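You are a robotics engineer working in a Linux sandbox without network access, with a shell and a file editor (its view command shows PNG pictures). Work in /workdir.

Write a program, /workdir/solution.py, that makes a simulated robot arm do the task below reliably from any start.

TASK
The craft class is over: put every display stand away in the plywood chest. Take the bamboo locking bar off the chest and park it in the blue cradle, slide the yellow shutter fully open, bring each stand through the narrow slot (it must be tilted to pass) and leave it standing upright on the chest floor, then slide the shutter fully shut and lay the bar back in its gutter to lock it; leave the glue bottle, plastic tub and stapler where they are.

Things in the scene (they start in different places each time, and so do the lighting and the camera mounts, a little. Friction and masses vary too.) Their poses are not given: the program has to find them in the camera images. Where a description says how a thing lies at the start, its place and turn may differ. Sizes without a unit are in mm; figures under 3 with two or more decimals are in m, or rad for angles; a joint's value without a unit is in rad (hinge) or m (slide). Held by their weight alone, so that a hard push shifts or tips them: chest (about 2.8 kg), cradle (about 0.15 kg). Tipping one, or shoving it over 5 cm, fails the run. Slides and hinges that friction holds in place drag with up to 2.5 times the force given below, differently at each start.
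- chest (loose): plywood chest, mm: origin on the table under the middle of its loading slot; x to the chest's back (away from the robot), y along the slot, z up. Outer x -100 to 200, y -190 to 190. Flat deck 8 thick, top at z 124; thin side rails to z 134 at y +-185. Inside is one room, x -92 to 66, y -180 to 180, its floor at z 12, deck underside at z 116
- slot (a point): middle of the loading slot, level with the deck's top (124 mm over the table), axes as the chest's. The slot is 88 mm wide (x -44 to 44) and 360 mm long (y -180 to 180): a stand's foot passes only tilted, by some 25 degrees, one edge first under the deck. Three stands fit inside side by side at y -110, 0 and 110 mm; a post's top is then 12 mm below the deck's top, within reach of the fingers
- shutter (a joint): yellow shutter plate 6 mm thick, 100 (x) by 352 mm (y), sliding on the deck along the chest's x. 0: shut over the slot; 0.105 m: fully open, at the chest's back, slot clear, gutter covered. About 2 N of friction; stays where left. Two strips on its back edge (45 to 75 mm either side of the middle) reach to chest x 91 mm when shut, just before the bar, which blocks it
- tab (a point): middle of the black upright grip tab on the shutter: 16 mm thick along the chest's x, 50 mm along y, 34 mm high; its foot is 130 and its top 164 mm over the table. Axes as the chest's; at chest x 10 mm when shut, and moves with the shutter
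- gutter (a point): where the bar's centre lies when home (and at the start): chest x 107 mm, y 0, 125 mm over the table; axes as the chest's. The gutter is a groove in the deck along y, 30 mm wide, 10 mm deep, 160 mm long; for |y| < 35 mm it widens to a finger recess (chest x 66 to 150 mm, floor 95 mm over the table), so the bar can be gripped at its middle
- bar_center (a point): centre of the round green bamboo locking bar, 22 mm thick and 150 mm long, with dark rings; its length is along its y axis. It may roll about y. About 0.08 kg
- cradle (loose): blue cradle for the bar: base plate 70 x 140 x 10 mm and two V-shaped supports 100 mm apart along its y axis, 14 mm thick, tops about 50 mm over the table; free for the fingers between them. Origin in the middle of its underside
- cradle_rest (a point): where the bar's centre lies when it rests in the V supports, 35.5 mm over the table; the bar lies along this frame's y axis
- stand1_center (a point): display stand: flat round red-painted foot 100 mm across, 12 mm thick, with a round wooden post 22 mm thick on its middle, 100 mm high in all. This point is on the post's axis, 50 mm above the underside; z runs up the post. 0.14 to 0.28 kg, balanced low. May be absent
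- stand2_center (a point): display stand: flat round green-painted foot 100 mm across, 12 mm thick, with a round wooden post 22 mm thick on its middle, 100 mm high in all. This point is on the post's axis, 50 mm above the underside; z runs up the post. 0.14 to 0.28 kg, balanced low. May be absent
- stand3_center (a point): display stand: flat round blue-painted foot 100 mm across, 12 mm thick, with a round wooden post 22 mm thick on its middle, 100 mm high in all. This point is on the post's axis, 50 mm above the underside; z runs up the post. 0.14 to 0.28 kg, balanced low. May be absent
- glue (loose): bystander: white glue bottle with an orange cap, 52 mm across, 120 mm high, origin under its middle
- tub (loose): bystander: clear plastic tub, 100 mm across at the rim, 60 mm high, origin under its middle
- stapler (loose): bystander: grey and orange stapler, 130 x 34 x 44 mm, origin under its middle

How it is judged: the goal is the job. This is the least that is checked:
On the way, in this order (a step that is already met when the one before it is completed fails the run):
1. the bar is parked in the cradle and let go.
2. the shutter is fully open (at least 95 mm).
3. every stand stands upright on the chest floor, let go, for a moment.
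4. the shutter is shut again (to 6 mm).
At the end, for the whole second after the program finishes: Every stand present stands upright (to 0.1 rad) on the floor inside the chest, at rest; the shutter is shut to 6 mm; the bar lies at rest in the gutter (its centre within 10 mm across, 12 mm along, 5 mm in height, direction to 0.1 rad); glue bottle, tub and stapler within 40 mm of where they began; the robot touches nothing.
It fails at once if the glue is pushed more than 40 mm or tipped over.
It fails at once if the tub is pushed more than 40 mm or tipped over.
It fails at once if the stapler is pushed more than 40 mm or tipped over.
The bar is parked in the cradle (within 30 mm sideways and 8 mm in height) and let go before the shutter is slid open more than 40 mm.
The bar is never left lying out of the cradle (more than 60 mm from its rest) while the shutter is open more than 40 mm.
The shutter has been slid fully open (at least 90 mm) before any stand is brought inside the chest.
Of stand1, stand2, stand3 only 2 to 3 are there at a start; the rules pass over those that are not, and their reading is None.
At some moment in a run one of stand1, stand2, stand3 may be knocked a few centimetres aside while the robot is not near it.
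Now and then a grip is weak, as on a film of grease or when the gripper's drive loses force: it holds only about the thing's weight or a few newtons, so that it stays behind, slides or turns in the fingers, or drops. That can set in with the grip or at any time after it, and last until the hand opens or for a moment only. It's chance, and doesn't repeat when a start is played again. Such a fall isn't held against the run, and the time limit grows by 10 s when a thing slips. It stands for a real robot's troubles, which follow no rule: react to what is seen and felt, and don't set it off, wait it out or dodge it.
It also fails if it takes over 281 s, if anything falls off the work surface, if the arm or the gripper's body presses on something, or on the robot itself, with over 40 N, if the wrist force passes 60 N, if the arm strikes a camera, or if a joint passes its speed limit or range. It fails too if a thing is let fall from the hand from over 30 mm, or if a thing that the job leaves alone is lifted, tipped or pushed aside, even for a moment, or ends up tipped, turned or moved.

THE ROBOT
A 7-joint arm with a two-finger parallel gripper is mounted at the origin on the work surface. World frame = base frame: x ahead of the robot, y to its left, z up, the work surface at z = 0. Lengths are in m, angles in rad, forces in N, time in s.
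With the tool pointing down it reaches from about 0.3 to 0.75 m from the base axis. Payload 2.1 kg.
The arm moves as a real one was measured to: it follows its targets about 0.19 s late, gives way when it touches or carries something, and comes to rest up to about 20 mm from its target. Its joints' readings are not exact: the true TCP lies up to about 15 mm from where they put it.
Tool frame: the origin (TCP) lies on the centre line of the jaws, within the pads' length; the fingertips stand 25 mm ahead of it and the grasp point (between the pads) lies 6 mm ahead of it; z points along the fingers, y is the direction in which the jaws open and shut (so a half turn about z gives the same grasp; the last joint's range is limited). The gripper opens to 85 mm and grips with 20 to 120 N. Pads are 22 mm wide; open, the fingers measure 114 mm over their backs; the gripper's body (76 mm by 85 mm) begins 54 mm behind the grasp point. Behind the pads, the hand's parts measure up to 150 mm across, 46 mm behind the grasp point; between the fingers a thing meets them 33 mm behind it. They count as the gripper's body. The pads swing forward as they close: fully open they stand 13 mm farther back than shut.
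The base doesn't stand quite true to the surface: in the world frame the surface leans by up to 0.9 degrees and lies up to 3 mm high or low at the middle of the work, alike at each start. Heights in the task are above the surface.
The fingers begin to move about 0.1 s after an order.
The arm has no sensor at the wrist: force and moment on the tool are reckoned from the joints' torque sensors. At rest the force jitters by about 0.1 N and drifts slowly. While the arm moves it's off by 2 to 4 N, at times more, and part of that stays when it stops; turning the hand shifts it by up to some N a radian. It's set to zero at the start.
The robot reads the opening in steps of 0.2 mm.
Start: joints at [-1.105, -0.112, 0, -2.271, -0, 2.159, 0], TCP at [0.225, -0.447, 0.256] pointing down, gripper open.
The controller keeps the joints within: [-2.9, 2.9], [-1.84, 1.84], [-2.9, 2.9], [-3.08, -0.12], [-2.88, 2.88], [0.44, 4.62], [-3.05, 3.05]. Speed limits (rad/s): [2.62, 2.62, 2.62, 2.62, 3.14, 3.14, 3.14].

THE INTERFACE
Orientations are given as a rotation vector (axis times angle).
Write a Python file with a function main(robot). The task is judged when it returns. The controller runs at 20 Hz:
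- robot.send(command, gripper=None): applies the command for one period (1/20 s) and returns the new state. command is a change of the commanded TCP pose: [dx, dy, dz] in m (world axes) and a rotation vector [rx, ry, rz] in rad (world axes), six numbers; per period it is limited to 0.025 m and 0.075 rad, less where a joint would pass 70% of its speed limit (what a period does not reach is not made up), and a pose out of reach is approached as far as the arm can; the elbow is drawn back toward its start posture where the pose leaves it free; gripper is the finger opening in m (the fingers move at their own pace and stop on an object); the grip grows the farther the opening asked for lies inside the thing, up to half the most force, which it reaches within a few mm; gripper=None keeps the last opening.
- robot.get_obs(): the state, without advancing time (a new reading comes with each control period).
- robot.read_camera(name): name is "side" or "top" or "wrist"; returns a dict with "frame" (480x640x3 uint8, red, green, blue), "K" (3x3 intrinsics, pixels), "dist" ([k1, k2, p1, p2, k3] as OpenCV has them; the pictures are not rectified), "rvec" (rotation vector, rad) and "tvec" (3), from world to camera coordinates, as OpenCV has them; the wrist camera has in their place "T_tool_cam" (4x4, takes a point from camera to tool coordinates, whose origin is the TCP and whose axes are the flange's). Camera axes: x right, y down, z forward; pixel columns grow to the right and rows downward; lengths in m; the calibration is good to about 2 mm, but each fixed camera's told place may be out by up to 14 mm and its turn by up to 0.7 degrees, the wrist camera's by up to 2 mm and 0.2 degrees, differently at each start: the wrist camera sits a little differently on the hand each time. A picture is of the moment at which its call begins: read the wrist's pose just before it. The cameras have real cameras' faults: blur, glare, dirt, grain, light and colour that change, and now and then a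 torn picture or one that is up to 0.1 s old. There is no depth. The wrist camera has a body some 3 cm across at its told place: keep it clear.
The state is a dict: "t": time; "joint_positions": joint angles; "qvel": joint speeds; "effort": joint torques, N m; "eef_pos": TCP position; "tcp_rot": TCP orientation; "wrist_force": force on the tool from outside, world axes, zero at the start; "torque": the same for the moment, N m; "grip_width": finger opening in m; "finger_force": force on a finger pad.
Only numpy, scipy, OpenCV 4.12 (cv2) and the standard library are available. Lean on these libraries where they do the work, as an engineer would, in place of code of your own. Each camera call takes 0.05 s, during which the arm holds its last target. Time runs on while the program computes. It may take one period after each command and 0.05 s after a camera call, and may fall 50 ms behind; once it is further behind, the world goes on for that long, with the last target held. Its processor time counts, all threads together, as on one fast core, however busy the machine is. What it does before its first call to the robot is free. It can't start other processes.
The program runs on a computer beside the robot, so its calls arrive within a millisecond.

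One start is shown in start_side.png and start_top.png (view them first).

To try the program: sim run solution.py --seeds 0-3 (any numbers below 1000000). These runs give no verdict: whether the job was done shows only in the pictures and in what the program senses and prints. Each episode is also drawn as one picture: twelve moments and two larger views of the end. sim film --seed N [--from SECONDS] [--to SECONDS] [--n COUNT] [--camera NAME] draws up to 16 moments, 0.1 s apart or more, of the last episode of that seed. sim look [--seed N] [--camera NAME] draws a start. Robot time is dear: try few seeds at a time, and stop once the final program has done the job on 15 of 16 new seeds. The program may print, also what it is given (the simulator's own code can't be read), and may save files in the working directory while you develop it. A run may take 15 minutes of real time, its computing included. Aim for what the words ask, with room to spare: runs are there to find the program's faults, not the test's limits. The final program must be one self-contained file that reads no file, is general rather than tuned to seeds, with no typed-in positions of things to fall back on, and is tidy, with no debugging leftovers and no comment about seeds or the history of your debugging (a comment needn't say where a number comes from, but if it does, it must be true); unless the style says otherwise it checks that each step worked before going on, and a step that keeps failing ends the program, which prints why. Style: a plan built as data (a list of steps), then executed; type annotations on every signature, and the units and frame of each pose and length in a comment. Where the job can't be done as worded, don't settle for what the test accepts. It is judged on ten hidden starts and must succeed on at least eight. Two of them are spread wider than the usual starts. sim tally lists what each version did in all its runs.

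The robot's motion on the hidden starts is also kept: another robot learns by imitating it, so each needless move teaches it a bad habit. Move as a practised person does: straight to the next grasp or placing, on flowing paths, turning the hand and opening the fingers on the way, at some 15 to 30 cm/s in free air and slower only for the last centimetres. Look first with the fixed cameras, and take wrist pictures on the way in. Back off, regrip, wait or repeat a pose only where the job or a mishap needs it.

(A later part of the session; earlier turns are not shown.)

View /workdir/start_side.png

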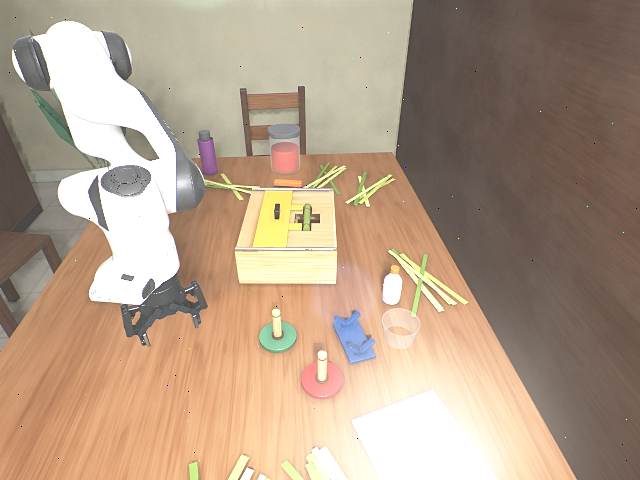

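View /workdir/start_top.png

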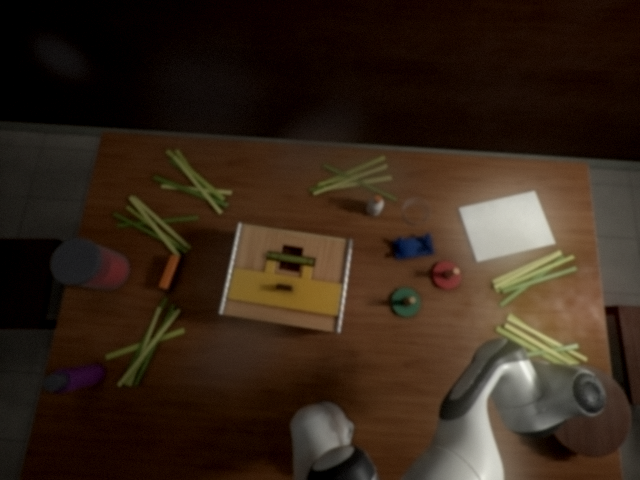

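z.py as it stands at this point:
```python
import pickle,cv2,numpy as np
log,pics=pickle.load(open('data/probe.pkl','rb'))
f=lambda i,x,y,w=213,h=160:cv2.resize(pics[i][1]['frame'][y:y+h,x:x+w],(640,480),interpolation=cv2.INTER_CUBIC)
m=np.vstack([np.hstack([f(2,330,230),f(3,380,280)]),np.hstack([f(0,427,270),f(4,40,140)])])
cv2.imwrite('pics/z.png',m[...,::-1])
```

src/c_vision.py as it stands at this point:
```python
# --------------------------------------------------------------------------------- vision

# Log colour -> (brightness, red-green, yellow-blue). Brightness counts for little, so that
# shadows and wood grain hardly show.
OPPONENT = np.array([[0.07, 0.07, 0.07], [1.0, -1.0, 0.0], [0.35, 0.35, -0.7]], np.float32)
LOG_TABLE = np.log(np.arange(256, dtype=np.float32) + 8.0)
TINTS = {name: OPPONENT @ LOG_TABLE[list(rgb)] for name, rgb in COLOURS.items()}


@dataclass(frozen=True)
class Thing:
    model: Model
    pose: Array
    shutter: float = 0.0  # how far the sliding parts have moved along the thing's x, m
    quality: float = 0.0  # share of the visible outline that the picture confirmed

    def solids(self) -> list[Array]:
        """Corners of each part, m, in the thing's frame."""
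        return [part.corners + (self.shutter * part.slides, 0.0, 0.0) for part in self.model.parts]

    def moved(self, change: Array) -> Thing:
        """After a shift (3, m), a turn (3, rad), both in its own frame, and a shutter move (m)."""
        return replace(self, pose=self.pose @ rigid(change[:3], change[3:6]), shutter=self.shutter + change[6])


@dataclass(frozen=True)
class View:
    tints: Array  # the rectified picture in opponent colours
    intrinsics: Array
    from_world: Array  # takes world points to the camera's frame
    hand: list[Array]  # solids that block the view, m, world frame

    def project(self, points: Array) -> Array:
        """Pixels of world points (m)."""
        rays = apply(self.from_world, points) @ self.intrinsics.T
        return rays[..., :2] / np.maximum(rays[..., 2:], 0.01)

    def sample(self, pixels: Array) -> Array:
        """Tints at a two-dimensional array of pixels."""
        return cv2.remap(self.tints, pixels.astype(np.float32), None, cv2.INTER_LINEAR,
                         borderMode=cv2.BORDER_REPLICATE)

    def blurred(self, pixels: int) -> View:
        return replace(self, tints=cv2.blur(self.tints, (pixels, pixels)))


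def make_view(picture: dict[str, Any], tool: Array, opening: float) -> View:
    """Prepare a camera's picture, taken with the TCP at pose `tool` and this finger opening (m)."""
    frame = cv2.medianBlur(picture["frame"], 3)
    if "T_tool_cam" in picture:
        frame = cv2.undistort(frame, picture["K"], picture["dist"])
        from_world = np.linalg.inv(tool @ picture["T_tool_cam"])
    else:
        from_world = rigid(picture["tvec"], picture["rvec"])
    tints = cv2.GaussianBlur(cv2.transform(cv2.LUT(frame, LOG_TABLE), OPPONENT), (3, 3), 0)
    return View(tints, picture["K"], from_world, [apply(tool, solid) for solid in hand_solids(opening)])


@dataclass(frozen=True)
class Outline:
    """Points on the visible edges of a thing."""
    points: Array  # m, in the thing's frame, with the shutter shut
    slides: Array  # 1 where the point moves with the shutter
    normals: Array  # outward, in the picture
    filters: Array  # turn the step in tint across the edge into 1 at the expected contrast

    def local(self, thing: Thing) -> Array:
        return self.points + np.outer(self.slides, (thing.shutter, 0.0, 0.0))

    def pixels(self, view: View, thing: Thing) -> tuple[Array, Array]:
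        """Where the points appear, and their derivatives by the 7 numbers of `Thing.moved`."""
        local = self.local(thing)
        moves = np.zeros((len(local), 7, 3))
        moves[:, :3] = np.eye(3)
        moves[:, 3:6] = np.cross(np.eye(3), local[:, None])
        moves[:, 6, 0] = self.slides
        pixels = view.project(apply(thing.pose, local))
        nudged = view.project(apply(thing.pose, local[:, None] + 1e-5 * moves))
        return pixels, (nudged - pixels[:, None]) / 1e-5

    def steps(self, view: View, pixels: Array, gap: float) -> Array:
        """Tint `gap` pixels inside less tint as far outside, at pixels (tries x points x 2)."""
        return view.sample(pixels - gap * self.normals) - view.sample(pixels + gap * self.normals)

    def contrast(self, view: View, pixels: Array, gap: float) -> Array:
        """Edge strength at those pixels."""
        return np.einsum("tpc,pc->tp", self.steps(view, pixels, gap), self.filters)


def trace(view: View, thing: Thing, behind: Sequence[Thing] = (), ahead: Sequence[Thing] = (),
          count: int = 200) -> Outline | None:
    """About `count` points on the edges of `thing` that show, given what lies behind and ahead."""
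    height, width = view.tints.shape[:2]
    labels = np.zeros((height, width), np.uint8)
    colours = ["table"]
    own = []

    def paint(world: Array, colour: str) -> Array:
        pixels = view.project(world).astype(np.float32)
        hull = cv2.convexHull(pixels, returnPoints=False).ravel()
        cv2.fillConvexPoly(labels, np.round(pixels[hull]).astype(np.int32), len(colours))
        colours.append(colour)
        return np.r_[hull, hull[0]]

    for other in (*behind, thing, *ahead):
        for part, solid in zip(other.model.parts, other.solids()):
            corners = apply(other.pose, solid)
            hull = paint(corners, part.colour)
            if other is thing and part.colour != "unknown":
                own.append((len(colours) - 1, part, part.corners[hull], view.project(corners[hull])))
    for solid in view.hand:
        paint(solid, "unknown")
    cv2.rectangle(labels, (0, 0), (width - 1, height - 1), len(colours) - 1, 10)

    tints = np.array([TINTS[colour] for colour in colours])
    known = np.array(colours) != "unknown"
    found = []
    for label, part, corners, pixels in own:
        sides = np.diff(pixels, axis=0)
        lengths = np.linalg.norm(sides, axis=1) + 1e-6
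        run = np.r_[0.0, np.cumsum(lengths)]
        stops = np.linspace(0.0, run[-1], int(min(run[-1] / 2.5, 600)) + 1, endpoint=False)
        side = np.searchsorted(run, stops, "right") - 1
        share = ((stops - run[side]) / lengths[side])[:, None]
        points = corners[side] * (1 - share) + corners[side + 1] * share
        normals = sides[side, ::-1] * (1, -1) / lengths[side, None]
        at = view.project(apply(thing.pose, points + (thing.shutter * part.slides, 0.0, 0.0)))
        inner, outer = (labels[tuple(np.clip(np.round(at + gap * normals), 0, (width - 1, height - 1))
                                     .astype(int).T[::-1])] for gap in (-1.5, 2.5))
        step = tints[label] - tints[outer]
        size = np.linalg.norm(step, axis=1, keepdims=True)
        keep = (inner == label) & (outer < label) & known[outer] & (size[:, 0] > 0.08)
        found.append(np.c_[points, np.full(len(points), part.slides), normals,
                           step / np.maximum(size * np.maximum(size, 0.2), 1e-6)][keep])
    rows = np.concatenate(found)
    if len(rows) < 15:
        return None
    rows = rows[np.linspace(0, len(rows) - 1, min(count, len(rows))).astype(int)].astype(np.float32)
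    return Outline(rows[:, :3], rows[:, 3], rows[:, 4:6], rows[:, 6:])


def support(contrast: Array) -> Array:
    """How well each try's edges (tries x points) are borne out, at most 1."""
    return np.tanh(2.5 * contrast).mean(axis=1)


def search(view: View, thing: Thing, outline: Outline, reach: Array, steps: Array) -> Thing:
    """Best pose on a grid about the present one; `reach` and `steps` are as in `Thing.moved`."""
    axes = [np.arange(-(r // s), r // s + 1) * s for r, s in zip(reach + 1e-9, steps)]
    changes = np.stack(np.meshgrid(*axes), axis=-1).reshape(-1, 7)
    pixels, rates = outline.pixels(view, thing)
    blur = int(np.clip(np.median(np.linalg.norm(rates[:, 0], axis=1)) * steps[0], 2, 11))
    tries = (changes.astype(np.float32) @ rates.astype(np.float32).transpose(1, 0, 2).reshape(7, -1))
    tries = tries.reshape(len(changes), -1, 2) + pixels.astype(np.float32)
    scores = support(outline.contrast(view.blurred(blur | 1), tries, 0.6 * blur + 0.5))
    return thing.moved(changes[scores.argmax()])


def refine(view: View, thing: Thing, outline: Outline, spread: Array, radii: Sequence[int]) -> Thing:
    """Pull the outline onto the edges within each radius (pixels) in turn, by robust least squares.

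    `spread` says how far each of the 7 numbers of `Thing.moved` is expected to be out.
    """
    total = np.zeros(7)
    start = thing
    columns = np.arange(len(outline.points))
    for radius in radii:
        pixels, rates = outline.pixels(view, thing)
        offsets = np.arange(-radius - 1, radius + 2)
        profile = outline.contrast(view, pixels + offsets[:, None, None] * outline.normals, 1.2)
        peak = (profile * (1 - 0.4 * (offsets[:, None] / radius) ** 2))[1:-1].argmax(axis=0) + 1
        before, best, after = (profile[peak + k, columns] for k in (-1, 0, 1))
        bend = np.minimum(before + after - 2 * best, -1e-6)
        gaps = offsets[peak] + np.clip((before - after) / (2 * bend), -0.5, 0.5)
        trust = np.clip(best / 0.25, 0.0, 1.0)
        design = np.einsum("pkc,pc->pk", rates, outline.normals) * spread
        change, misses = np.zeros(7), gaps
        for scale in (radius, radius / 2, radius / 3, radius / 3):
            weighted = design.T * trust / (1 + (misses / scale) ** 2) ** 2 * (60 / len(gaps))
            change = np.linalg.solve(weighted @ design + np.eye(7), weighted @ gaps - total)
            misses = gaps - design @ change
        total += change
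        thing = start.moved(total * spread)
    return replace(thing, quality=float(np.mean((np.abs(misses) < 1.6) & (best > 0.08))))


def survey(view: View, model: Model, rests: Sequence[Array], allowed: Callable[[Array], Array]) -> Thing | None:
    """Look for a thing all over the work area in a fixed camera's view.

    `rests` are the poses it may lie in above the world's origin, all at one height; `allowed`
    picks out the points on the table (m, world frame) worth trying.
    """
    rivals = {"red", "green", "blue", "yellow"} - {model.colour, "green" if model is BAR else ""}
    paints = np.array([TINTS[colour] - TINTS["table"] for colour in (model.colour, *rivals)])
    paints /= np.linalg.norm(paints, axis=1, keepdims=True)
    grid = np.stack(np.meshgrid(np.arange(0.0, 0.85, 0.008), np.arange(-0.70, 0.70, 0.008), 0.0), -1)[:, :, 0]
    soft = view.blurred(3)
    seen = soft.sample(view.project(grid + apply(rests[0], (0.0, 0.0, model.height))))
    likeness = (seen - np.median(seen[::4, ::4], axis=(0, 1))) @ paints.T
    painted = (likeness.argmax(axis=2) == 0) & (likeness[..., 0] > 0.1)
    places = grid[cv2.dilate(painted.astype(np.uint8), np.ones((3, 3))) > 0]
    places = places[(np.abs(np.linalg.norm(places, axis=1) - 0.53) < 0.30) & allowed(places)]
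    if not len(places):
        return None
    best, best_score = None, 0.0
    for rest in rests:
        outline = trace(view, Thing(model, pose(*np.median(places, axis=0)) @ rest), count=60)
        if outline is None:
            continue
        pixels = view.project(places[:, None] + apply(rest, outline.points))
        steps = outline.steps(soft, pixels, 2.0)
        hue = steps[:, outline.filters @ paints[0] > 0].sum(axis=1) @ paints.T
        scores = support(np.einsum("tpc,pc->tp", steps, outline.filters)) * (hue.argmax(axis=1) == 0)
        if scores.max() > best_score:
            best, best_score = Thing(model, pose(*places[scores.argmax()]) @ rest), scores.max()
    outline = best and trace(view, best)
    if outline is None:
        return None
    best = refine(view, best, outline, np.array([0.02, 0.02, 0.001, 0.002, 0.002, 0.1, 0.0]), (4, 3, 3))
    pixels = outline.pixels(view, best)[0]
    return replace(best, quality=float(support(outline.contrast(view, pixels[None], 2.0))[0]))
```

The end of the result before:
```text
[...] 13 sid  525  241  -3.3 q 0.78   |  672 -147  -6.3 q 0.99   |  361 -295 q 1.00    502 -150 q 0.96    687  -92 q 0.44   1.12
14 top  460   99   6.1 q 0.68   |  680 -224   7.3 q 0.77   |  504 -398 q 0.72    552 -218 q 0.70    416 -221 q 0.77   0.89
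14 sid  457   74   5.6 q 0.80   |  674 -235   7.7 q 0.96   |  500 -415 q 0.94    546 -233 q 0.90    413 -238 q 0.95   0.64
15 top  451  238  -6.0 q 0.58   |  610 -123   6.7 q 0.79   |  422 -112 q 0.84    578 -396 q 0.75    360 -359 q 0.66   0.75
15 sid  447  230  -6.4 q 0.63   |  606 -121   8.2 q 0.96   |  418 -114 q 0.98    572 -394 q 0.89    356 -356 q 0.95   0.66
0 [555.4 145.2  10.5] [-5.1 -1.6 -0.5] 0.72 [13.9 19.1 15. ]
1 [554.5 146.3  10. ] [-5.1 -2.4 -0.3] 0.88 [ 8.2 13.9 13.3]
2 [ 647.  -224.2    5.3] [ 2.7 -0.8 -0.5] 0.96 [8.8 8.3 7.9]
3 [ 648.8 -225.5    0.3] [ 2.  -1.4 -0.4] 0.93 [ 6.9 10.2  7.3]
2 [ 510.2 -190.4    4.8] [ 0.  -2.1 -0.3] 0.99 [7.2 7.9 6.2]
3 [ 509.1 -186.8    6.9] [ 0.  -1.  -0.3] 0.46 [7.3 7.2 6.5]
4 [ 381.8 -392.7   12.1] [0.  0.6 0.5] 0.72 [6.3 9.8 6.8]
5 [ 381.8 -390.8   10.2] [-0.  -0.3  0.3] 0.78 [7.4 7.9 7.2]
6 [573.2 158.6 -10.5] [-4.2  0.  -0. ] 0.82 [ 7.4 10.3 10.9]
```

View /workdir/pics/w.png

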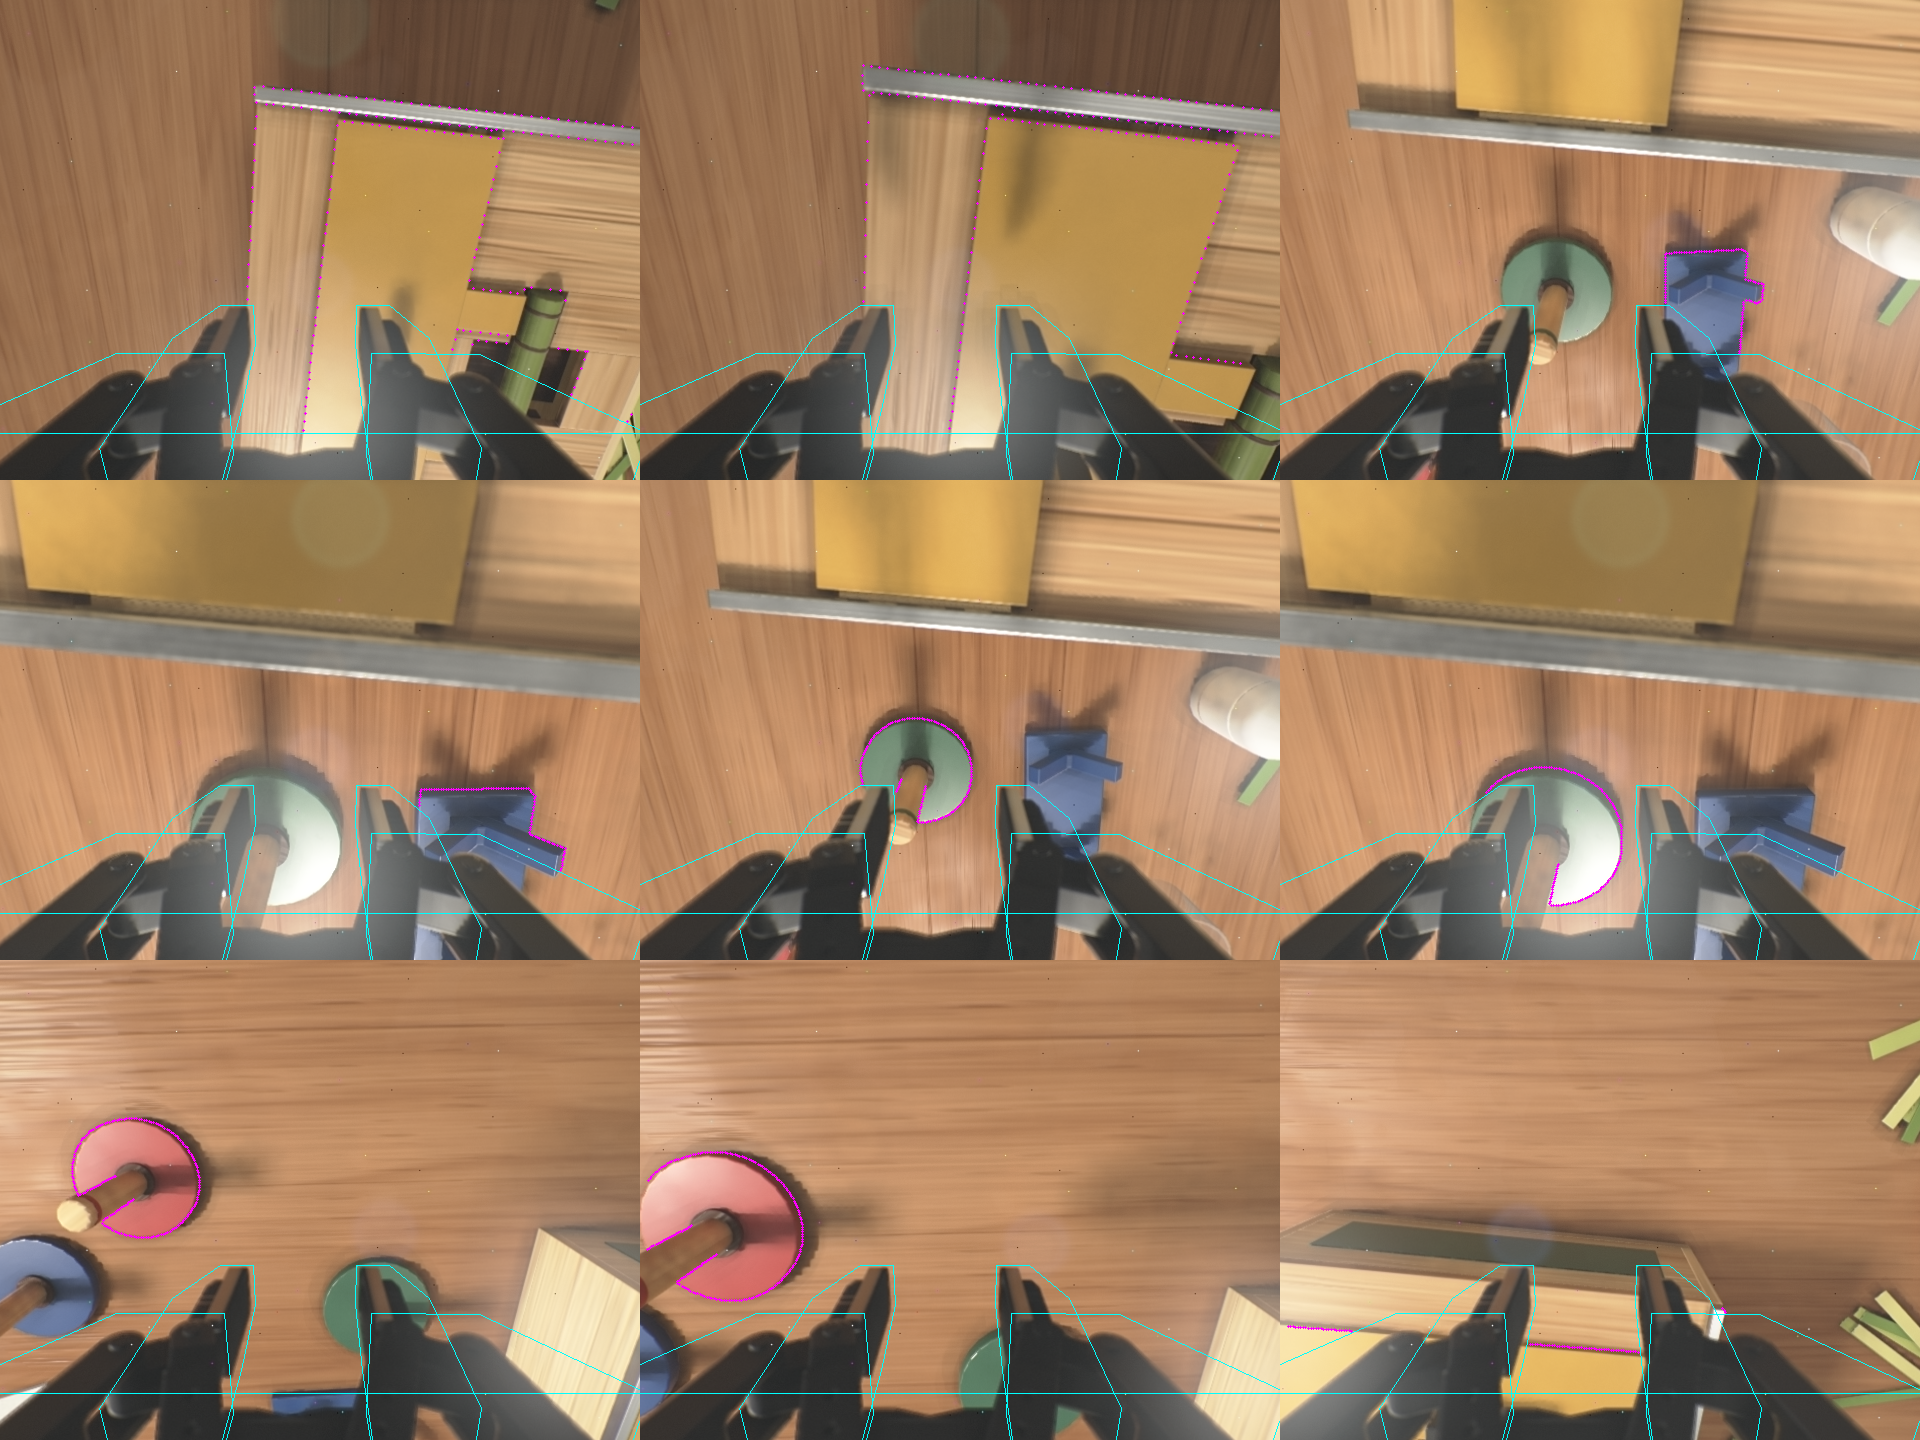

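```bash
cd /workdir; cat > lag.py <<'E'
import pickle,numpy as np
log,_=pickle.load(open('data/probe.pkl','rb'))
u=np.array([l[0] for l in log]);y=np.array([l[2]['eef_pos'] for l in log])
for d in (0,1,2):
  for a in (.22,.26,.3,.35,.4,.5):
    m=u[0].copy();M=[]
    for i in range(len(u)): m=m+a*(u[max(i-d,0)]-m);M.append(m)
    e=y-np.array(M);print(d,a,(e.std(0)*1e3).round(2),(np.diff(e,axis=0).std(0)*1e3).round(2))
E
python3 lag.py
python3 - <<'E'
s=open('/workdir/src/c_vision.py').read()
i=s.index('def search');j=s.index('def survey')
s=s[:i]+'''def search(view: View, thing: Thing, outline: Outline, moves: Array, counts: Sequence[int]) -> Thing:
    """Best pose on a grid: up to `counts` times each row of `moves` (see `Thing.moved`), either way."""
    grid = np.stack(np.meshgrid(*(np.arange(-n, n + 1) for n in counts)), axis=-1).reshape(-1, len(counts))
    pixels, rates = outline.pixels(view, thing)
    shifts = (moves @ rates).astype(np.float32)
    blur = int(np.clip(np.median(np.linalg.norm(shifts[:, 0], axis=1)), 2, 11))
    tries = np.tensordot(grid.astype(np.float32), shifts, (1, 1)) + pixels.astype(np.float32)
    scores = support(outline.contrast(view.blurred(blur | 1), tries, 0.6 * blur + 0.5))
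    return thing.moved(grid[scores.argmax()] @ moves)


def refine(view: View, start: Thing, freedom: Array, radii: Sequence[int],
           behind: Sequence[Thing] = (), ahead: Sequence[Thing] = ()) -> Thing | None:
    """Pull the outline onto the edges within each radius (pixels) in turn, by robust least squares.

    The rows of `freedom` (see `Thing.moved`) are the ways and amounts the pose may well be out.
    """
    thing, total, outline = start, np.zeros(len(freedom)), None
    for turn, radius in enumerate(radii):
        outline = outline if turn % 2 else trace(view, thing, behind, ahead)
        if outline is None:
            return None
        pixels, rates = outline.pixels(view, thing)
        offsets = np.arange(-radius - 1, radius + 2)
        profile = outline.contrast(view, pixels + offsets[:, None, None] * outline.normals, 1.2)
        peak = (profile * (1 - 0.4 * (offsets[:, None] / radius) ** 2))[1:-1].argmax(axis=0) + 1
        before, best, after = (profile[peak + k, np.arange(len(peak))] for k in (-1, 0, 1))
        bend = np.minimum(before + after - 2 * best, -1e-6)
        gaps = offsets[peak] + np.clip((before - after) / (2 * bend), -0.5, 0.5)
        trust = np.clip(best / 0.2, 0.0, 1.0) * 40 / len(gaps)
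        design = np.einsum("pkc,pc->pk", rates, outline.normals) @ freedom.T
        misses = gaps
        for scale in (radius, radius / 1.5, radius / 2, radius / 2):
            weighted = design.T * trust / (1 + (misses / scale) ** 2) ** 2
            change = np.linalg.solve(weighted @ design + np.eye(len(total)), weighted @ gaps - total)
            misses = gaps - design @ change
        total += change
        thing = start.moved(total @ freedom)
    return replace(thing, quality=float(np.mean((np.abs(misses) < 1.6) & (best > 0.06))))


'''+s[j:]
s=s.replace('''    outline = best and trace(view, best)
    if outline is None:
        return None
    best = refine(view, best, outline, np.array([0.02, 0.02, 0.001, 0.002, 0.002, 0.1, 0.0]), (4, 3, 3))
''','''    best = best and refine(view, best, np.diag([0.02, 0.02, 0.001, 0.0, 0.0, 0.1, 0.0]), (4, 3, 3))
    outline = best and trace(view, best)
    if outline is None:
        return None
''')
s+='''@dataclass
class Tracker:
    """Follows one thing through wrist pictures, trusting only sightings that agree."""
    thing: Thing
    moves: Array  # grid to search until the thing is confirmed, see `search`
    counts: Sequence[int]
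    freedom: Array  # see `refine`
    level: bool = True  # the thing stands level, so each fit starts out level
    sightings: deque[Thing] = field(default_factory=lambda: deque(maxlen=4))
    confirmed: bool = False

    def look(self, view: View, behind: Sequence[Thing] = (), ahead: Sequence[Thing] = ()) -> None:
        start = self.thing
        if self.level:
            start = replace(start, pose=pose(*start.pose[:3, 3], heading(start.pose)))
        outline = trace(view, start, behind, ahead, count=70)
        if outline is None:
            return
        counts = np.minimum(self.counts, 2) if self.confirmed else self.counts
        start = search(view, start, outline, self.moves, counts)
        seen = refine(view, start, self.freedom, (12, 8, 5, 3), behind, ahead)
        if seen is None or seen.quality < 0.45:
            return
        self.sightings.appendleft(seen)
        marks = np.array([[*apply(s.pose, (0.0, 0.0, s.model.height)), s.shutter] for s in self.sightings])
        agree = np.linalg.norm(marks[:, None] - marks, axis=2) < 0.004
        group = [s for s, same in zip(self.sightings, agree[agree.sum(axis=1).argmax()]) if same]
        offset = np.mean([coordinates(relative(group[0].pose, s.pose)) for s in group], axis=0)
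        self.thing = replace(group[0], pose=group[0].pose @ pose(*offset),
                             shutter=float(np.mean([s.shutter for s in group])))
        self.confirmed = len(group) > 1


'''
open('/workdir/src/c_vision.py','w').write(s)
E
```

```text
0 0.22 [5.54 5.23 4.17] [0.65 0.7  0.85]
0 0.26 [6.11 6.86 4.91] [0.68 0.73 0.92]
0 0.3 [6.7  9.05 5.7 ] [0.7  0.82 1.  ]
0 0.35 [ 7.35 11.42  6.58] [0.73 0.95 1.1 ]
0 0.4 [ 7.88 13.31  7.31] [0.76 1.07 1.2 ]
0 0.5 [ 8.68 16.04  8.39] [0.8  1.25 1.34]
1 0.22 [5.38 6.56 3.33] [0.63 0.7  0.68]
1 0.26 [5.46 4.44 3.34] [0.64 0.59 0.69]
1 0.3 [5.74 4.7  3.8 ] [0.65 0.58 0.74]
1 0.35 [6.16 6.3  4.49] [0.67 0.63 0.81]
1 0.4 [6.55 7.94 5.14] [0.69 0.71 0.89]
1 0.5 [ 7.2  10.5   6.16] [0.73 0.87 1.03]
2 0.22 [ 5.98 11.1   3.89] [0.64 0.91 0.63]
2 0.26 [5.56 7.6  2.98] [0.63 0.71 0.56]
2 0.3 [5.45 5.3  2.67] [0.63 0.58 0.54]
2 0.35 [5.53 3.9  2.81] [0.64 0.5  0.56]
2 0.4 [5.7  3.89 3.2 ] [0.65 0.49 0.61]
2 0.5 [6.08 5.43 4.02] [0.67 0.55 0.72]
```

```bash
cd /workdir; cat > src/d_arm.py <<'E'
# ------------------------------------------------------------------------------------ arm

PERIOD = 0.05
FAST, BRISK, SLOW = 0.28, 0.16, 0.06  # m/s: in free air, closing in, the last centimetres
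TURN_RATE = 0.9  # rad/s
SMOOTHING = np.hanning(11)[1:-1] / np.hanning(11).sum()  # rounds the path's corners
LAG_PERIODS, LAG_SHARE = 2, 0.35  # the arm's answer to a target: a delay, then a share each period
TRIM_GAIN, TRIM_RATE = 0.5, 2.5  # feedback against joint friction: proportional, integral (1/s)
TRIM_LIMIT = np.array([0.03, 0.03, 0.03, 0.07, 0.07, 0.07])  # m and rad
DOWN = pose(roll=np.pi)  # the tool pointing down


class Setback(Exception):
    """A step went wrong in a way that another try may put right."""


@dataclass(frozen=True)
class Leg:
    """One straight stretch of a path."""
    goal: Callable[[], Array]  # TCP pose, asked for anew each period
    speed: float  # m/s
    opening: float | None = None  # finger opening (m) ordered as the leg begins
    ready: Callable[[], bool] = lambda: True  # the path waits at the goal for this


class Arm:
    """Steers the TCP along smoothed paths and trims away the arm's own tracking error.

    Courses are the six numbers of `coordinates` for the tool turned right way up.
    """

    def __init__(self, robot: Any) -> None:
        self.robot = robot
        self.state = robot.get_obs()
        self.sent = self.tool
        self.trim = np.zeros(6)
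        self.bias = np.zeros(3)  # force reading without contact, N
        self.opening = self.width
        self.restart()

    def restart(self) -> None:
        """Drop the rest of the path and carry on from where the TCP is."""
        self.expected = self.course
        self.lead = deque([self.expected] * len(SMOOTHING), maxlen=len(SMOOTHING))
        self.aims = deque([self.expected] * (LAG_PERIODS + 1), maxlen=LAG_PERIODS + 1)

    @property
    def tool(self) -> Array:
        return rigid(self.state["eef_pos"], self.state["tcp_rot"])

    @property
    def course(self) -> Array:
        return coordinates(self.tool @ DOWN)

    @property
    def width(self) -> float:
        return float(self.state["grip_width"])

    @property
    def force(self) -> Array:
        """Contact force on the tool, N, world axes."""
        return self.state["wrist_force"] - self.bias

    def tare(self) -> None:
        self.bias = np.array(self.state["wrist_force"])

    def picture(self, camera: str) -> View:
        tool, width = self.tool, self.width
        view = make_view(self.robot.read_camera(camera), tool, width)
        self.catch_up()
        return view

    def catch_up(self) -> None:
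        """Account for the periods that passed with the last target held."""
        before, self.state = self.state["t"], self.robot.get_obs()
        for _ in range(round((self.state["t"] - before) / PERIOD)):
            self.expect(self.aims[-1])

    def expect(self, aim: Array) -> None:
        self.aims.append(aim)
        self.expected = self.expected + LAG_SHARE * (self.aims[0] - self.expected)

    def tick(self, lead: Array, trimming: float | Array = 1.0) -> None:
        """Run one period, with the unsmoothed path at course `lead`."""
        self.catch_up()
        error = self.expected - self.course
        self.trim = np.clip(self.trim + TRIM_RATE * PERIOD * error * trimming, -TRIM_LIMIT, TRIM_LIMIT)
        self.lead.append(lead)
        aim = SMOOTHING @ np.array(self.lead)
        target = pose(*(aim + self.trim + TRIM_GAIN * error)) @ DOWN
        shift = target[:3, 3] - self.sent[:3, 3]
        turn = Rotation.from_matrix(target[:3, :3] @ self.sent[:3, :3].T).as_rotvec()
        shift *= 0.02 / max(np.linalg.norm(shift), 0.02)
        turn *= 0.07 / max(np.linalg.norm(turn), 0.07)
        self.sent = rigid(self.sent[:3, 3] + shift,
                          (Rotation.from_rotvec(turn) * Rotation.from_matrix(self.sent[:3, :3])).as_rotvec())
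        self.state = self.robot.send(np.r_[shift, turn], self.opening)
        self.expect(aim)

    def follow(self, legs: Sequence[Leg], watch: Callable[[], None] = lambda: None,
               limit: float = 18.0, settle: bool = False, trimming: float | Array = 1.0) -> bool:
        """Run along the legs, calling `watch` each period; False if a force over `limit` (N) stops it.

        Without `settle` the arm is still under way on return, so that the next path flows on.
        """
        def advance(lead: Array) -> bool:
            self.tick(lead, trimming)
            if np.linalg.norm(self.force) > limit:
                self.restart()
                return False
            watch()
            return True

        for leg in legs:
            self.opening = self.opening if leg.opening is None else leg.opening
            waited = 0.0
            while True:
                gap = coordinates(leg.goal() @ DOWN) - self.lead[-1]
                needed = max(np.linalg.norm(gap[:3]) / leg.speed, np.linalg.norm(gap[3:]) / TURN_RATE)
                arrived = needed < 1.3 * PERIOD
                done = arrived and leg.ready()
                if not advance(self.lead[-1] + gap * (1.0 if arrived else PERIOD / needed)):
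                    return False
                if done:
                    break
                waited += PERIOD * arrived
                if waited > 1.5:
                    raise Setback("could not make sure of the goal")
        for count in range(24 if settle else 0):
            if count >= len(SMOOTHING) and self.near(legs[-1].goal(), 0.0015):
                break
            if not advance(coordinates(legs[-1].goal() @ DOWN)):
                return False
        return True

    def go(self, legs: Sequence[Leg], watch: Callable[[], None] = lambda: None, settle: bool = False) -> None:
        """`follow` a path on which nothing should be touched."""
        if not self.follow(legs, watch, settle=settle):
            raise Setback("bumped into something")

    def near(self, tool: Array, distance: float) -> bool:
        return bool(np.linalg.norm(tool[:3, 3] - self.state["eef_pos"]) < distance)

    def grip(self, opening: float) -> None:
        """Move the fingers to this opening (m), or as far as they go, with the arm at rest."""
        self.opening = opening
        for count in range(30):
            before = self.width
            self.tick(self.lead[-1], trimming=0.0)
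            if abs(self.width - opening) < 0.004 or (count > 3 and abs(self.width - before) < 0.0005):
                break


E
cat > src/e_job.py <<'E'
# ---------------------------------------------------------------------------------- steps

# TCP poses for the grasps, each in the frame of the thing grasped.
BAR_GRASP = pose(z=0.011, yaw=-np.pi / 2) @ DOWN  # jaws across the bar
TAB_GRASP = pose(TAB_X, 0.0, TAB_TOP, yaw=-np.pi / 2) @ DOWN  # chest frame, shutter shut
POST_GRASP = pose(z=0.089) @ DOWN
BAR_OPENING, TAB_OPENING, POST_OPENING = 0.042, 0.042, 0.056  # m
CLEAR_Z = 0.220  # TCP height over the table at which the empty hand clears everything, m
CARRY_Z = 0.185  # the same for a carried bar's centre or stand's underside, m

# The foot's way through the slot, in the chest's frame: x (m), z (m), and how far the post leans
# to the front (rad). The low edge goes under the front deck, then the stand rights itself.
SLOT_PATH = ((0.022, 0.150, 0.58), (0.017, 0.126, 0.58), (-0.005, 0.110, 0.52), (-0.013, 0.101, 0.30),
             (-0.015, 0.092, 0.10), (-0.011, 0.070, 0.0))
STAND_PITCH = 0.115  # between stands in the chest, m

SHIFT_XYZ = np.eye(7)[:3] * np.array([[0.005], [0.005], [0.010]])  # search grid steps, m
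FIXED_CAMERAS = {"side": 0.60, "top": 0.45}  # and the least quality that counts as a find


def raised(matrix: Array, height: float) -> Array:
    """The pose lifted by `height` (m)."""
    return pose(z=height) @ matrix


def upright(thing: Thing) -> Array:
    """The thing's pose without its slight lean."""
    return pose(*thing.pose[:3, 3], heading(thing.pose))


def chest_distance(chest: Thing, points: Array) -> Array:
    """Level distance (m) from world points to the chest's footprint, negative inside."""
    local = apply(np.linalg.inv(chest.pose), points)[..., :2]
    beyond = np.maximum((CHEST_X[0], CHEST_Y[0]) - local, local - (CHEST_X[1], CHEST_Y[1]))
    return np.linalg.norm(np.maximum(beyond, 0.0), axis=-1) + np.minimum(beyond.max(axis=-1), 0.0)


def handy(thing: Thing) -> Thing:
    """A thing that is alike after a half turn, turned the way that suits the wrist."""
    if -np.pi / 3 <= heading(thing.pose) < 2 * np.pi / 3:
        return thing
    return replace(thing, pose=thing.pose @ pose(yaw=np.pi))


def find(views: dict[str, View], model: Model, rests: Sequence[Array],
         allowed: Callable[[Array], Array]) -> Thing | None:
    """A thing's rough pose from the fixed cameras, averaged where they agree; see `survey`."""
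    found = []
    for name, view in views.items():
        thing = survey(view, model, rests, allowed)
        margin = 0.15 if model is CHEST else 0.0
        if thing is not None and thing.quality + margin > FIXED_CAMERAS[name]:
            found.append(replace(handy(thing), quality=thing.quality + margin - FIXED_CAMERAS[name]))
    if not found:
        return None
    best = max(found, key=lambda thing: thing.quality)
    same = [thing for thing in found if np.linalg.norm(thing.pose[:3, 3] - best.pose[:3, 3]) < 0.06]
    centre = np.mean([thing.pose[:3, 3] for thing in same], axis=0)
    return Thing(model, pose(*centre, heading(best.pose)), quality=sum(thing.quality for thing in same))


class Job:
    """What is known about the scene, and the steps that change it."""

    def __init__(self, robot: Any) -> None:
        self.arm = Arm(robot)
        self.held: Tracker | None = None  # the carried thing, in the tool's frame
        self.looked = -1.0  # time of the last wrist picture, s
        self.stands: dict[str, Thing] = {}
        self.chest: Tracker
        self.cradle: Tracker
        self.bar: Thing

    # ----- looking

    def survey_scene(self) -> None:
        views = {name: self.arm.picture(name) for name in FIXED_CAMERAS}
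        chest = find(views, CHEST, [pose(yaw=yaw) for yaw in np.linspace(-0.7, 0.7, 13)],
                     lambda points: points[:, 0] > 0.2)
        if chest is None:
            raise Setback("the chest is not to be seen")
        cradle = find(views, CRADLE, [pose(yaw=yaw) for yaw in np.linspace(-1.5, 1.5, 13)],
                      lambda points: chest_distance(chest, points) > 0.0)
        if cradle is None:
            raise Setback("the cradle is not to be seen")
        self.chest = Tracker(chest, SHIFT_XYZ, (8, 8, 1), np.diag([.01, .01, .01, .008, .008, .03, 0.0]))
        self.cradle = Tracker(cradle, SHIFT_XYZ, (8, 8, 1), np.diag([.01, .01, .008, .003, .003, .05, 0.0]))
        self.bar = Thing(BAR, chest.pose @ GUTTER)
        for colour, model in STANDS.items():
            stand = find(views, model, [pose()], lambda points: (chest_distance(chest, points) > 0.02) & (
                np.linalg.norm(points - cradle.pose[:3, 3], axis=1) > 0.06))
            if stand is not None:
                self.stands[colour] = stand
        if len(self.stands) < 2:
            raise Setback("fewer than two stands are to be seen")

    def glance(self, interval: float = 0.17) -> View | None:
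        """A wrist picture, unless the last is less than `interval` (s) old."""
        if self.arm.state["t"] - self.looked < interval:
            return None
        self.looked = self.arm.state["t"]
        self.looked_from = self.arm.tool
        return self.arm.picture("wrist")

    def over(self, tool: Array, radius: float = 0.07) -> bool:
        """Whether the hand is within `radius` (m) of the vertical through this TCP pose."""
        return bool(np.linalg.norm((tool[:3, 3] - self.arm.state["eef_pos"])[:2]) < radius)

    def carried(self) -> list[Thing]:
        """The held thing in the world frame, as of the last wrist picture."""
        return [replace(self.held.thing, pose=self.looked_from @ self.held.thing.pose)] if self.held else []

    def look_in_hand(self, view: View, behind: Sequence[Thing] = ()) -> None:
        to_tool = np.linalg.inv(self.looked_from)
        view = replace(view, from_world=view.from_world @ self.looked_from,
                       hand=[apply(to_tool, solid) for solid in view.hand])
        self.held.look(view, [replace(thing, pose=to_tool @ thing.pose) for thing in behind])

    def check_grip(self) -> None:
        if self.arm.width < 0.012:
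            self.held = None
            raise Setback("the thing slipped out of the fingers")

    # ----- shared moves

    def clear_above(self, tool: Array) -> Array:
        """The TCP pose straight above this one at which the empty hand clears everything."""
        return raised(tool, max(self.chest.thing.pose[2, 3] + CLEAR_Z - tool[2, 3], 0.0))

    def holding_at(self, goal: Array) -> Array:
        """The TCP pose that puts the held thing at pose `goal`."""
        return goal @ np.linalg.inv(self.held.thing.pose)

    def reach(self, grasp: Callable[[], Array], opening: float, hover: float, gate: float,
              look: Callable[[View], None], sure: Callable[[], bool], thickness: float) -> None:
        """Come down on a grasp from `hover` (m) above it and close on a thing this thick (m).

        The hand looks on the way in and goes no nearer than `gate` (m) until it is `sure`.
        """
        def watch() -> None:
            height = self.arm.tool[2, 3] - grasp()[2, 3]
            if self.over(grasp()) and (height > gate + 0.02 or not sure()) and (view := self.glance()):
                look(view)

        self.arm.go([Leg(lambda: self.clear_above(raised(grasp(), hover)), FAST, opening),
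                     Leg(lambda: raised(grasp(), gate), BRISK, ready=lambda: sure() and self.over(grasp(), 0.008))],
                    watch)
        self.arm.tare()
        if not self.arm.follow([Leg(grasp, SLOW * 1.5)], watch, limit=9.0, settle=True):
            raise Setback("the fingers met something on the way down")
        self.arm.grip(0.0)
        if abs(self.arm.width - thickness) > 0.004:
            raise Setback("the fingers closed on nothing of the right size")

    def set_down(self, goal: Callable[[], Array], opening: float) -> None:
        """Lower the held thing until it rests at about pose `goal`, and open to `opening` (m)."""
        self.arm.tare()
        self.arm.follow([Leg(lambda: self.holding_at(raised(goal(), -0.002)), SLOW)], self.check_grip,
                        limit=6.0, settle=True)
        if not self.arm.near(self.holding_at(goal()), 0.008):
            raise Setback("the thing stopped short of its place")
        self.arm.grip(opening)
        self.held = None

    def withdraw(self, watch: Callable[[], None] = lambda: None, least: float = 0.06) -> None:
        """Lift the open hand clear, by at least `least` (m)."""
        above = self.clear_above(raised(pose(*self.arm.lead[-1]) @ DOWN, least))
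        self.arm.go([Leg(lambda: above, FAST)], watch)

    # ----- the bar

    def bar_tracker(self, start: Array, counts: Sequence[int]) -> Tracker:
        return Tracker(Thing(BAR, start), SHIFT_XYZ * 0.6, counts, np.diag([.005, .005, .003, 0.0, 0.0, .03, 0.0]))

    def take_bar(self, holder: Tracker, seat: Array) -> None:
        """Pick the bar up from pose `seat` in the frame of the thing that `holder` tracks."""
        holder.forget()
        offset = [seat]
        seen = []

        def bar() -> Thing:
            return Thing(BAR, holder.thing.pose @ offset[-1])

        def look(view: View) -> None:
            holder.look(view, ahead=[bar()])
            tracker = self.bar_tracker(bar().pose, (1, 5, 0))
            tracker.look(view, [holder.thing])
            if tracker.sightings:
                seen.append(relative(holder.thing.pose, tracker.thing.pose))
                offset.append(seat @ pose(y=float(np.median([s[1, 3] for s in seen[-3:]]))))

        self.reach(lambda: upright(bar()) @ BAR_GRASP, BAR_OPENING, 0.115, 0.045, look,
                   lambda: holder.confirmed and len(seen) > 1, 2 * BAR_RADIUS)
        along, _, depth = relative(self.arm.tool, bar().pose)[:3, 3]
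        grasped = pose(along, 0.0, depth - 0.011) @ np.linalg.inv(BAR_GRASP)
        self.held = Tracker(Thing(BAR, grasped), SHIFT_XYZ[1:2] * 0.6, (5,),
                            np.diag([.001, .005, .002, .02, 0.0, .005, 0.0]), level=False)

    def put_bar(self, holder: Tracker, seat: Array) -> None:
        """Carry the held bar to pose `seat` in the frame of the thing that `holder` tracks."""
        def goal() -> Array:
            return upright(Thing(BAR, holder.thing.pose @ seat))

        def watch() -> None:
            self.check_grip()
            there = self.holding_at(goal())
            if self.over(there) and (self.arm.tool[2, 3] > there[2, 3] + 0.04 or not sure()) and (view := self.glance()):
                holder.look(view, ahead=self.carried())
                self.look_in_hand(view, [holder.thing])

        def sure() -> bool:
            return holder.confirmed and self.held.confirmed

        holder.forget()
        start = self.arm.tool
        lift = raised(start, self.chest.thing.pose[2, 3] + CARRY_Z + 0.02 - start[2, 3])
        self.arm.go([Leg(lambda: raised(start, 0.02), BRISK), Leg(lambda: lift, FAST),
                     Leg(lambda: self.clear_above(self.holding_at(raised(goal(), 0.09))), FAST),
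                     Leg(lambda: self.holding_at(raised(goal(), 0.03)), BRISK,
                         ready=lambda: sure() and self.over(self.holding_at(goal()), 0.004))], watch)
        self.set_down(goal, BAR_OPENING)
        self.withdraw()

    def park_bar(self) -> None:
        self.take_bar(self.chest, GUTTER)
        self.put_bar(self.cradle, CRADLE_REST)

    def lock_chest(self) -> None:
        self.take_bar(self.cradle, CRADLE_REST)
        self.put_bar(self.chest, GUTTER)
        self.arm.go([Leg(lambda: pose(*self.arm.lead[-1]) @ DOWN, FAST)], settle=True)

    # ----- the shutter

    def slide_shutter(self, goal: float) -> None:
        """Slide the shutter to `goal` (m from shut) by its tab."""
        def grasp(shutter: float) -> Array:
            spot = apply(self.chest.thing.pose, TAB_GRASP[:3, 3] + (shutter, 0.0, 0.0))
            return pose(*spot, heading(self.chest.thing.pose) - np.pi / 2) @ DOWN

        self.chest.forget()
        self.reach(lambda: grasp(self.chest.thing.shutter), TAB_OPENING, 0.08, 0.035, self.chest.look,
                   lambda: self.chest.confirmed, 0.016)
        start, shutter = self.arm.tool, self.chest.thing.shutter
        axis = self.chest.thing.pose[:3, 0]
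        self.arm.tare()
        self.arm.follow([Leg(lambda: pose(*axis * (goal - shutter)) @ start, BRISK * 0.75)], limit=14.0, settle=True)
        self.chest.thing = replace(self.chest.thing, shutter=shutter + axis @ (self.arm.tool - start)[:3, 3])
        self.arm.grip(TAB_OPENING)
        self.withdraw()

    # ----- the stands

    def post_grasp(self, stand: Thing) -> Array:
        """TCP pose for a stand's post, turned from the slot's direction only to clear the chest."""
        chest = self.chest.thing
        for turn in np.linspace(0.0, -np.pi / 2, 19):
            grasp = pose(*apply(stand.pose, POST_GRASP[:3, 3]), heading(chest.pose) + turn) @ DOWN
            if chest_distance(chest, apply(grasp, box((-0.02, 0.02), (-0.075, 0.075), (0.0,)))).min() > 0.015:
                break
        return grasp

    def take_stand(self, colour: str) -> None:
        tracker = Tracker(self.stands[colour], SHIFT_XYZ * [[1.2], [1.2], [1.0]], (12, 12, 1),
                          np.diag([.01, .01, .01, .004, .004, 0.0, 0.0]))
        self.reach(lambda: self.post_grasp(tracker.thing), POST_OPENING, 0.13, 0.05, tracker.look,
                   lambda: tracker.confirmed, 0.022)
        self.stands[colour] = tracker.thing
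        along, _, depth = relative(self.arm.tool, tracker.thing.pose @ POST_GRASP)[:3, 3]
        swing = np.array([-0.083, 0.0, 0.0, 0.0, 1.0, 0.0, 0.0])  # about the grasp point, per rad
        self.held = Tracker(replace(tracker.thing, pose=pose(along, 0.0, depth) @ np.linalg.inv(POST_GRASP)),
                            np.array([0.05 * swing, 0.004 * np.eye(7)[2]]), (8, 6),
                            np.r_[np.diag([.002, .002, .005, .004, 0.0, 0.0, 0.0]), [0.08 * swing]], level=False)

    def stow_stand(self, colour: str, y: float) -> None:
        """Put a stand on the chest's floor, at `y` (m) along the slot."""
        def foot(x: float, z: float, tilt: float, aside: float = 0.0) -> Array:
            return self.chest.thing.pose @ pose(x, y + aside, z, pitch=-tilt)

        def leg(x: float, z: float, tilt: float, speed: float, aside: float = 0.0) -> Leg:
            return Leg(lambda: self.holding_at(foot(x, z, tilt, aside)), speed)

        def watch() -> None:
            self.check_grip()
            if self.over(entry.goal(), 0.10) and (view := self.glance()):
                self.chest.look(view, ahead=self.carried())
                self.look_in_hand(view, [self.chest.thing])

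        self.take_stand(colour)
        self.chest.forget()
        start = self.arm.tool
        entry = leg(*SLOT_PATH[0], BRISK)
        entry = replace(entry, ready=lambda: self.chest.confirmed and self.held.confirmed
                        and self.arm.near(entry.goal(), 0.02))
        side = np.sign(relative(self.chest.thing.pose, start)[1, 3] - y)
        self.arm.go([Leg(lambda: raised(start, 0.02), BRISK), Leg(lambda: raised(start, CARRY_Z), FAST),
                     leg(0.0, CARRY_Z, 0.0, FAST, 0.06 * side), entry], watch)
        self.arm.tare()
        if not self.arm.follow([leg(*point, SLOW) for point in SLOT_PATH[1:]], self.check_grip, limit=12.0):
            raise Setback("the stand caught in the slot")
        x = SLOT_PATH[-1][0]
        self.arm.go([leg(x, FLOOR_Z + 0.02, 0.0, BRISK * 0.75)], self.check_grip)
        self.set_down(lambda: foot(x, FLOOR_Z, 0.0), POST_OPENING)
        self.withdraw()


# ----------------------------------------------------------------------------------- plan

ATTEMPTS = 1


@dataclass(frozen=True)
class Step:
    name: str
    action: Callable[[], None]  # raises Setback if it did not work


def make_plan(job: Job) -> list[Step]:
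    places = STAND_PITCH * np.linspace(1.0, -1.0, 3)[::1 if len(job.stands) == 3 else 2]
    return [
        Step("park the bar in the cradle", job.park_bar),
        Step("open the shutter", partial(job.slide_shutter, SHUTTER_TRAVEL)),
        *(Step(f"stow the {colour} stand", partial(job.stow_stand, colour, y))
          for colour, y in zip(job.stands, places)),
        Step("shut the shutter", partial(job.slide_shutter, 0.0)),
        Step("lay the bar in the gutter", job.lock_chest),
    ]


def execute(job: Job, plan: Sequence[Step]) -> bool:
    for step in plan:
        for _ in range(ATTEMPTS):
            try:
                step.action()
                break
            except Setback as setback:
                print(f"{step.name}: {setback}")
        else:
            print(f"Stopping: could not {step.name}.")
            return False
    return True


def main(robot: Any) -> None:
    job = Job(robot)
    if execute(job, [Step("find the things", job.survey_scene)]) and execute(job, make_plan(job)):
        print("The stands are put away and the chest is locked.")
E
python3 - <<'E'
s=open('/workdir/src/c_vision.py').read()
s=s.replace('''    def look(self, view''','''    def forget(self) -> None:
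        """Keep the estimate, but only as the place to start looking."""
        self.sightings.clear()
        self.confirmed = False

    def look(self, view''')
open('/workdir/src/c_vision.py','w').write(s)
E
cat > devtail.py <<'E'


# ---- development recorder
import pickle, time, traceback
_main=main; REC={'ticks':[],'pics':[],'looks':[],'ev':[]}
class _R:
    def __init__(s,r): s.r=r
    def get_obs(s): return s.r.get_obs()
    def send(s,c,g=None): return s.r.send(c,g)
    def read_camera(s,n):
        o=s.r.get_obs();c=s.r.read_camera(n);REC['pics'].append((n,o,c));return c
_tick=Arm.tick
def tick(s,*a,**k):
    _tick(s,*a,**k);REC['ticks'].append((s.state,s.expected.copy(),s.course,s.trim.copy(),s.lead[-1].copy(),s.bias.copy()))
Arm.tick=tick
_n={id(CHEST):'chest',id(BAR):'bar',id(CRADLE):'cradle',**{id(m):c for c,m in STANDS.items()}}
_p=lambda t:None if t is None else (_n[id(t.model)],t.pose,t.shutter,t.quality)
_refine=refine
def refine(view,start,freedom,radii,behind=(),ahead=()):
    r=_refine(view,start,freedom,radii,behind,ahead)
    REC['looks'].append((len(REC['pics'])-1,_p(start),_p(r),[_p(t) for t in behind],[_p(t) for t in ahead],view.from_world));return r
def _wrap(n):
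    f=getattr(Job,n)
    def g(s,*a,**k):
        REC['ev'].append((s.arm.state['t'],n));return f(s,*a,**k)
    setattr(Job,n,g)
for n in [k for k,v in vars(Job).items() if k in ('reach','set_down','withdraw','put_bar','slide_shutter','stow_stand','recover','take_bar','take_stand','pass_slot','right_stand')]: _wrap(n)
_print=print
def print(*a):
    _print(f"[{REC['ticks'][-1][0]['t'] if REC['ticks'] else 0:.1f}]",*a)
def main(robot):
    try: _main(_R(robot))
    except Exception: _print(traceback.format_exc())
    rid=str(time.time_ns())[-11:-6]
    pickle.dump(REC,open(f'/workdir/data/run_{rid}.pkl','wb'));_print('rec',rid)
E
cat > mk.sh <<'E'
cd /workdir; cat src/*.py > solution.py; cat solution.py devtail.py > dev.py
E
sh mk.sh; sim run dev.py --seeds 2
```

```text
seed 2: ran (74.13 s, 1.07 s of it while the program computed)
  peaks (forces smoothed over 0.04 s; joint_speed as a share of its limit): {'wrist_N': 11.44, 'joint_speed': 0.49}
  printed:
    [72.7] The stands are put away and the chest is locked.
    rec 48969
seed 2 drawn, picture: /workdir/pics/film_18_2.png
1 run
```

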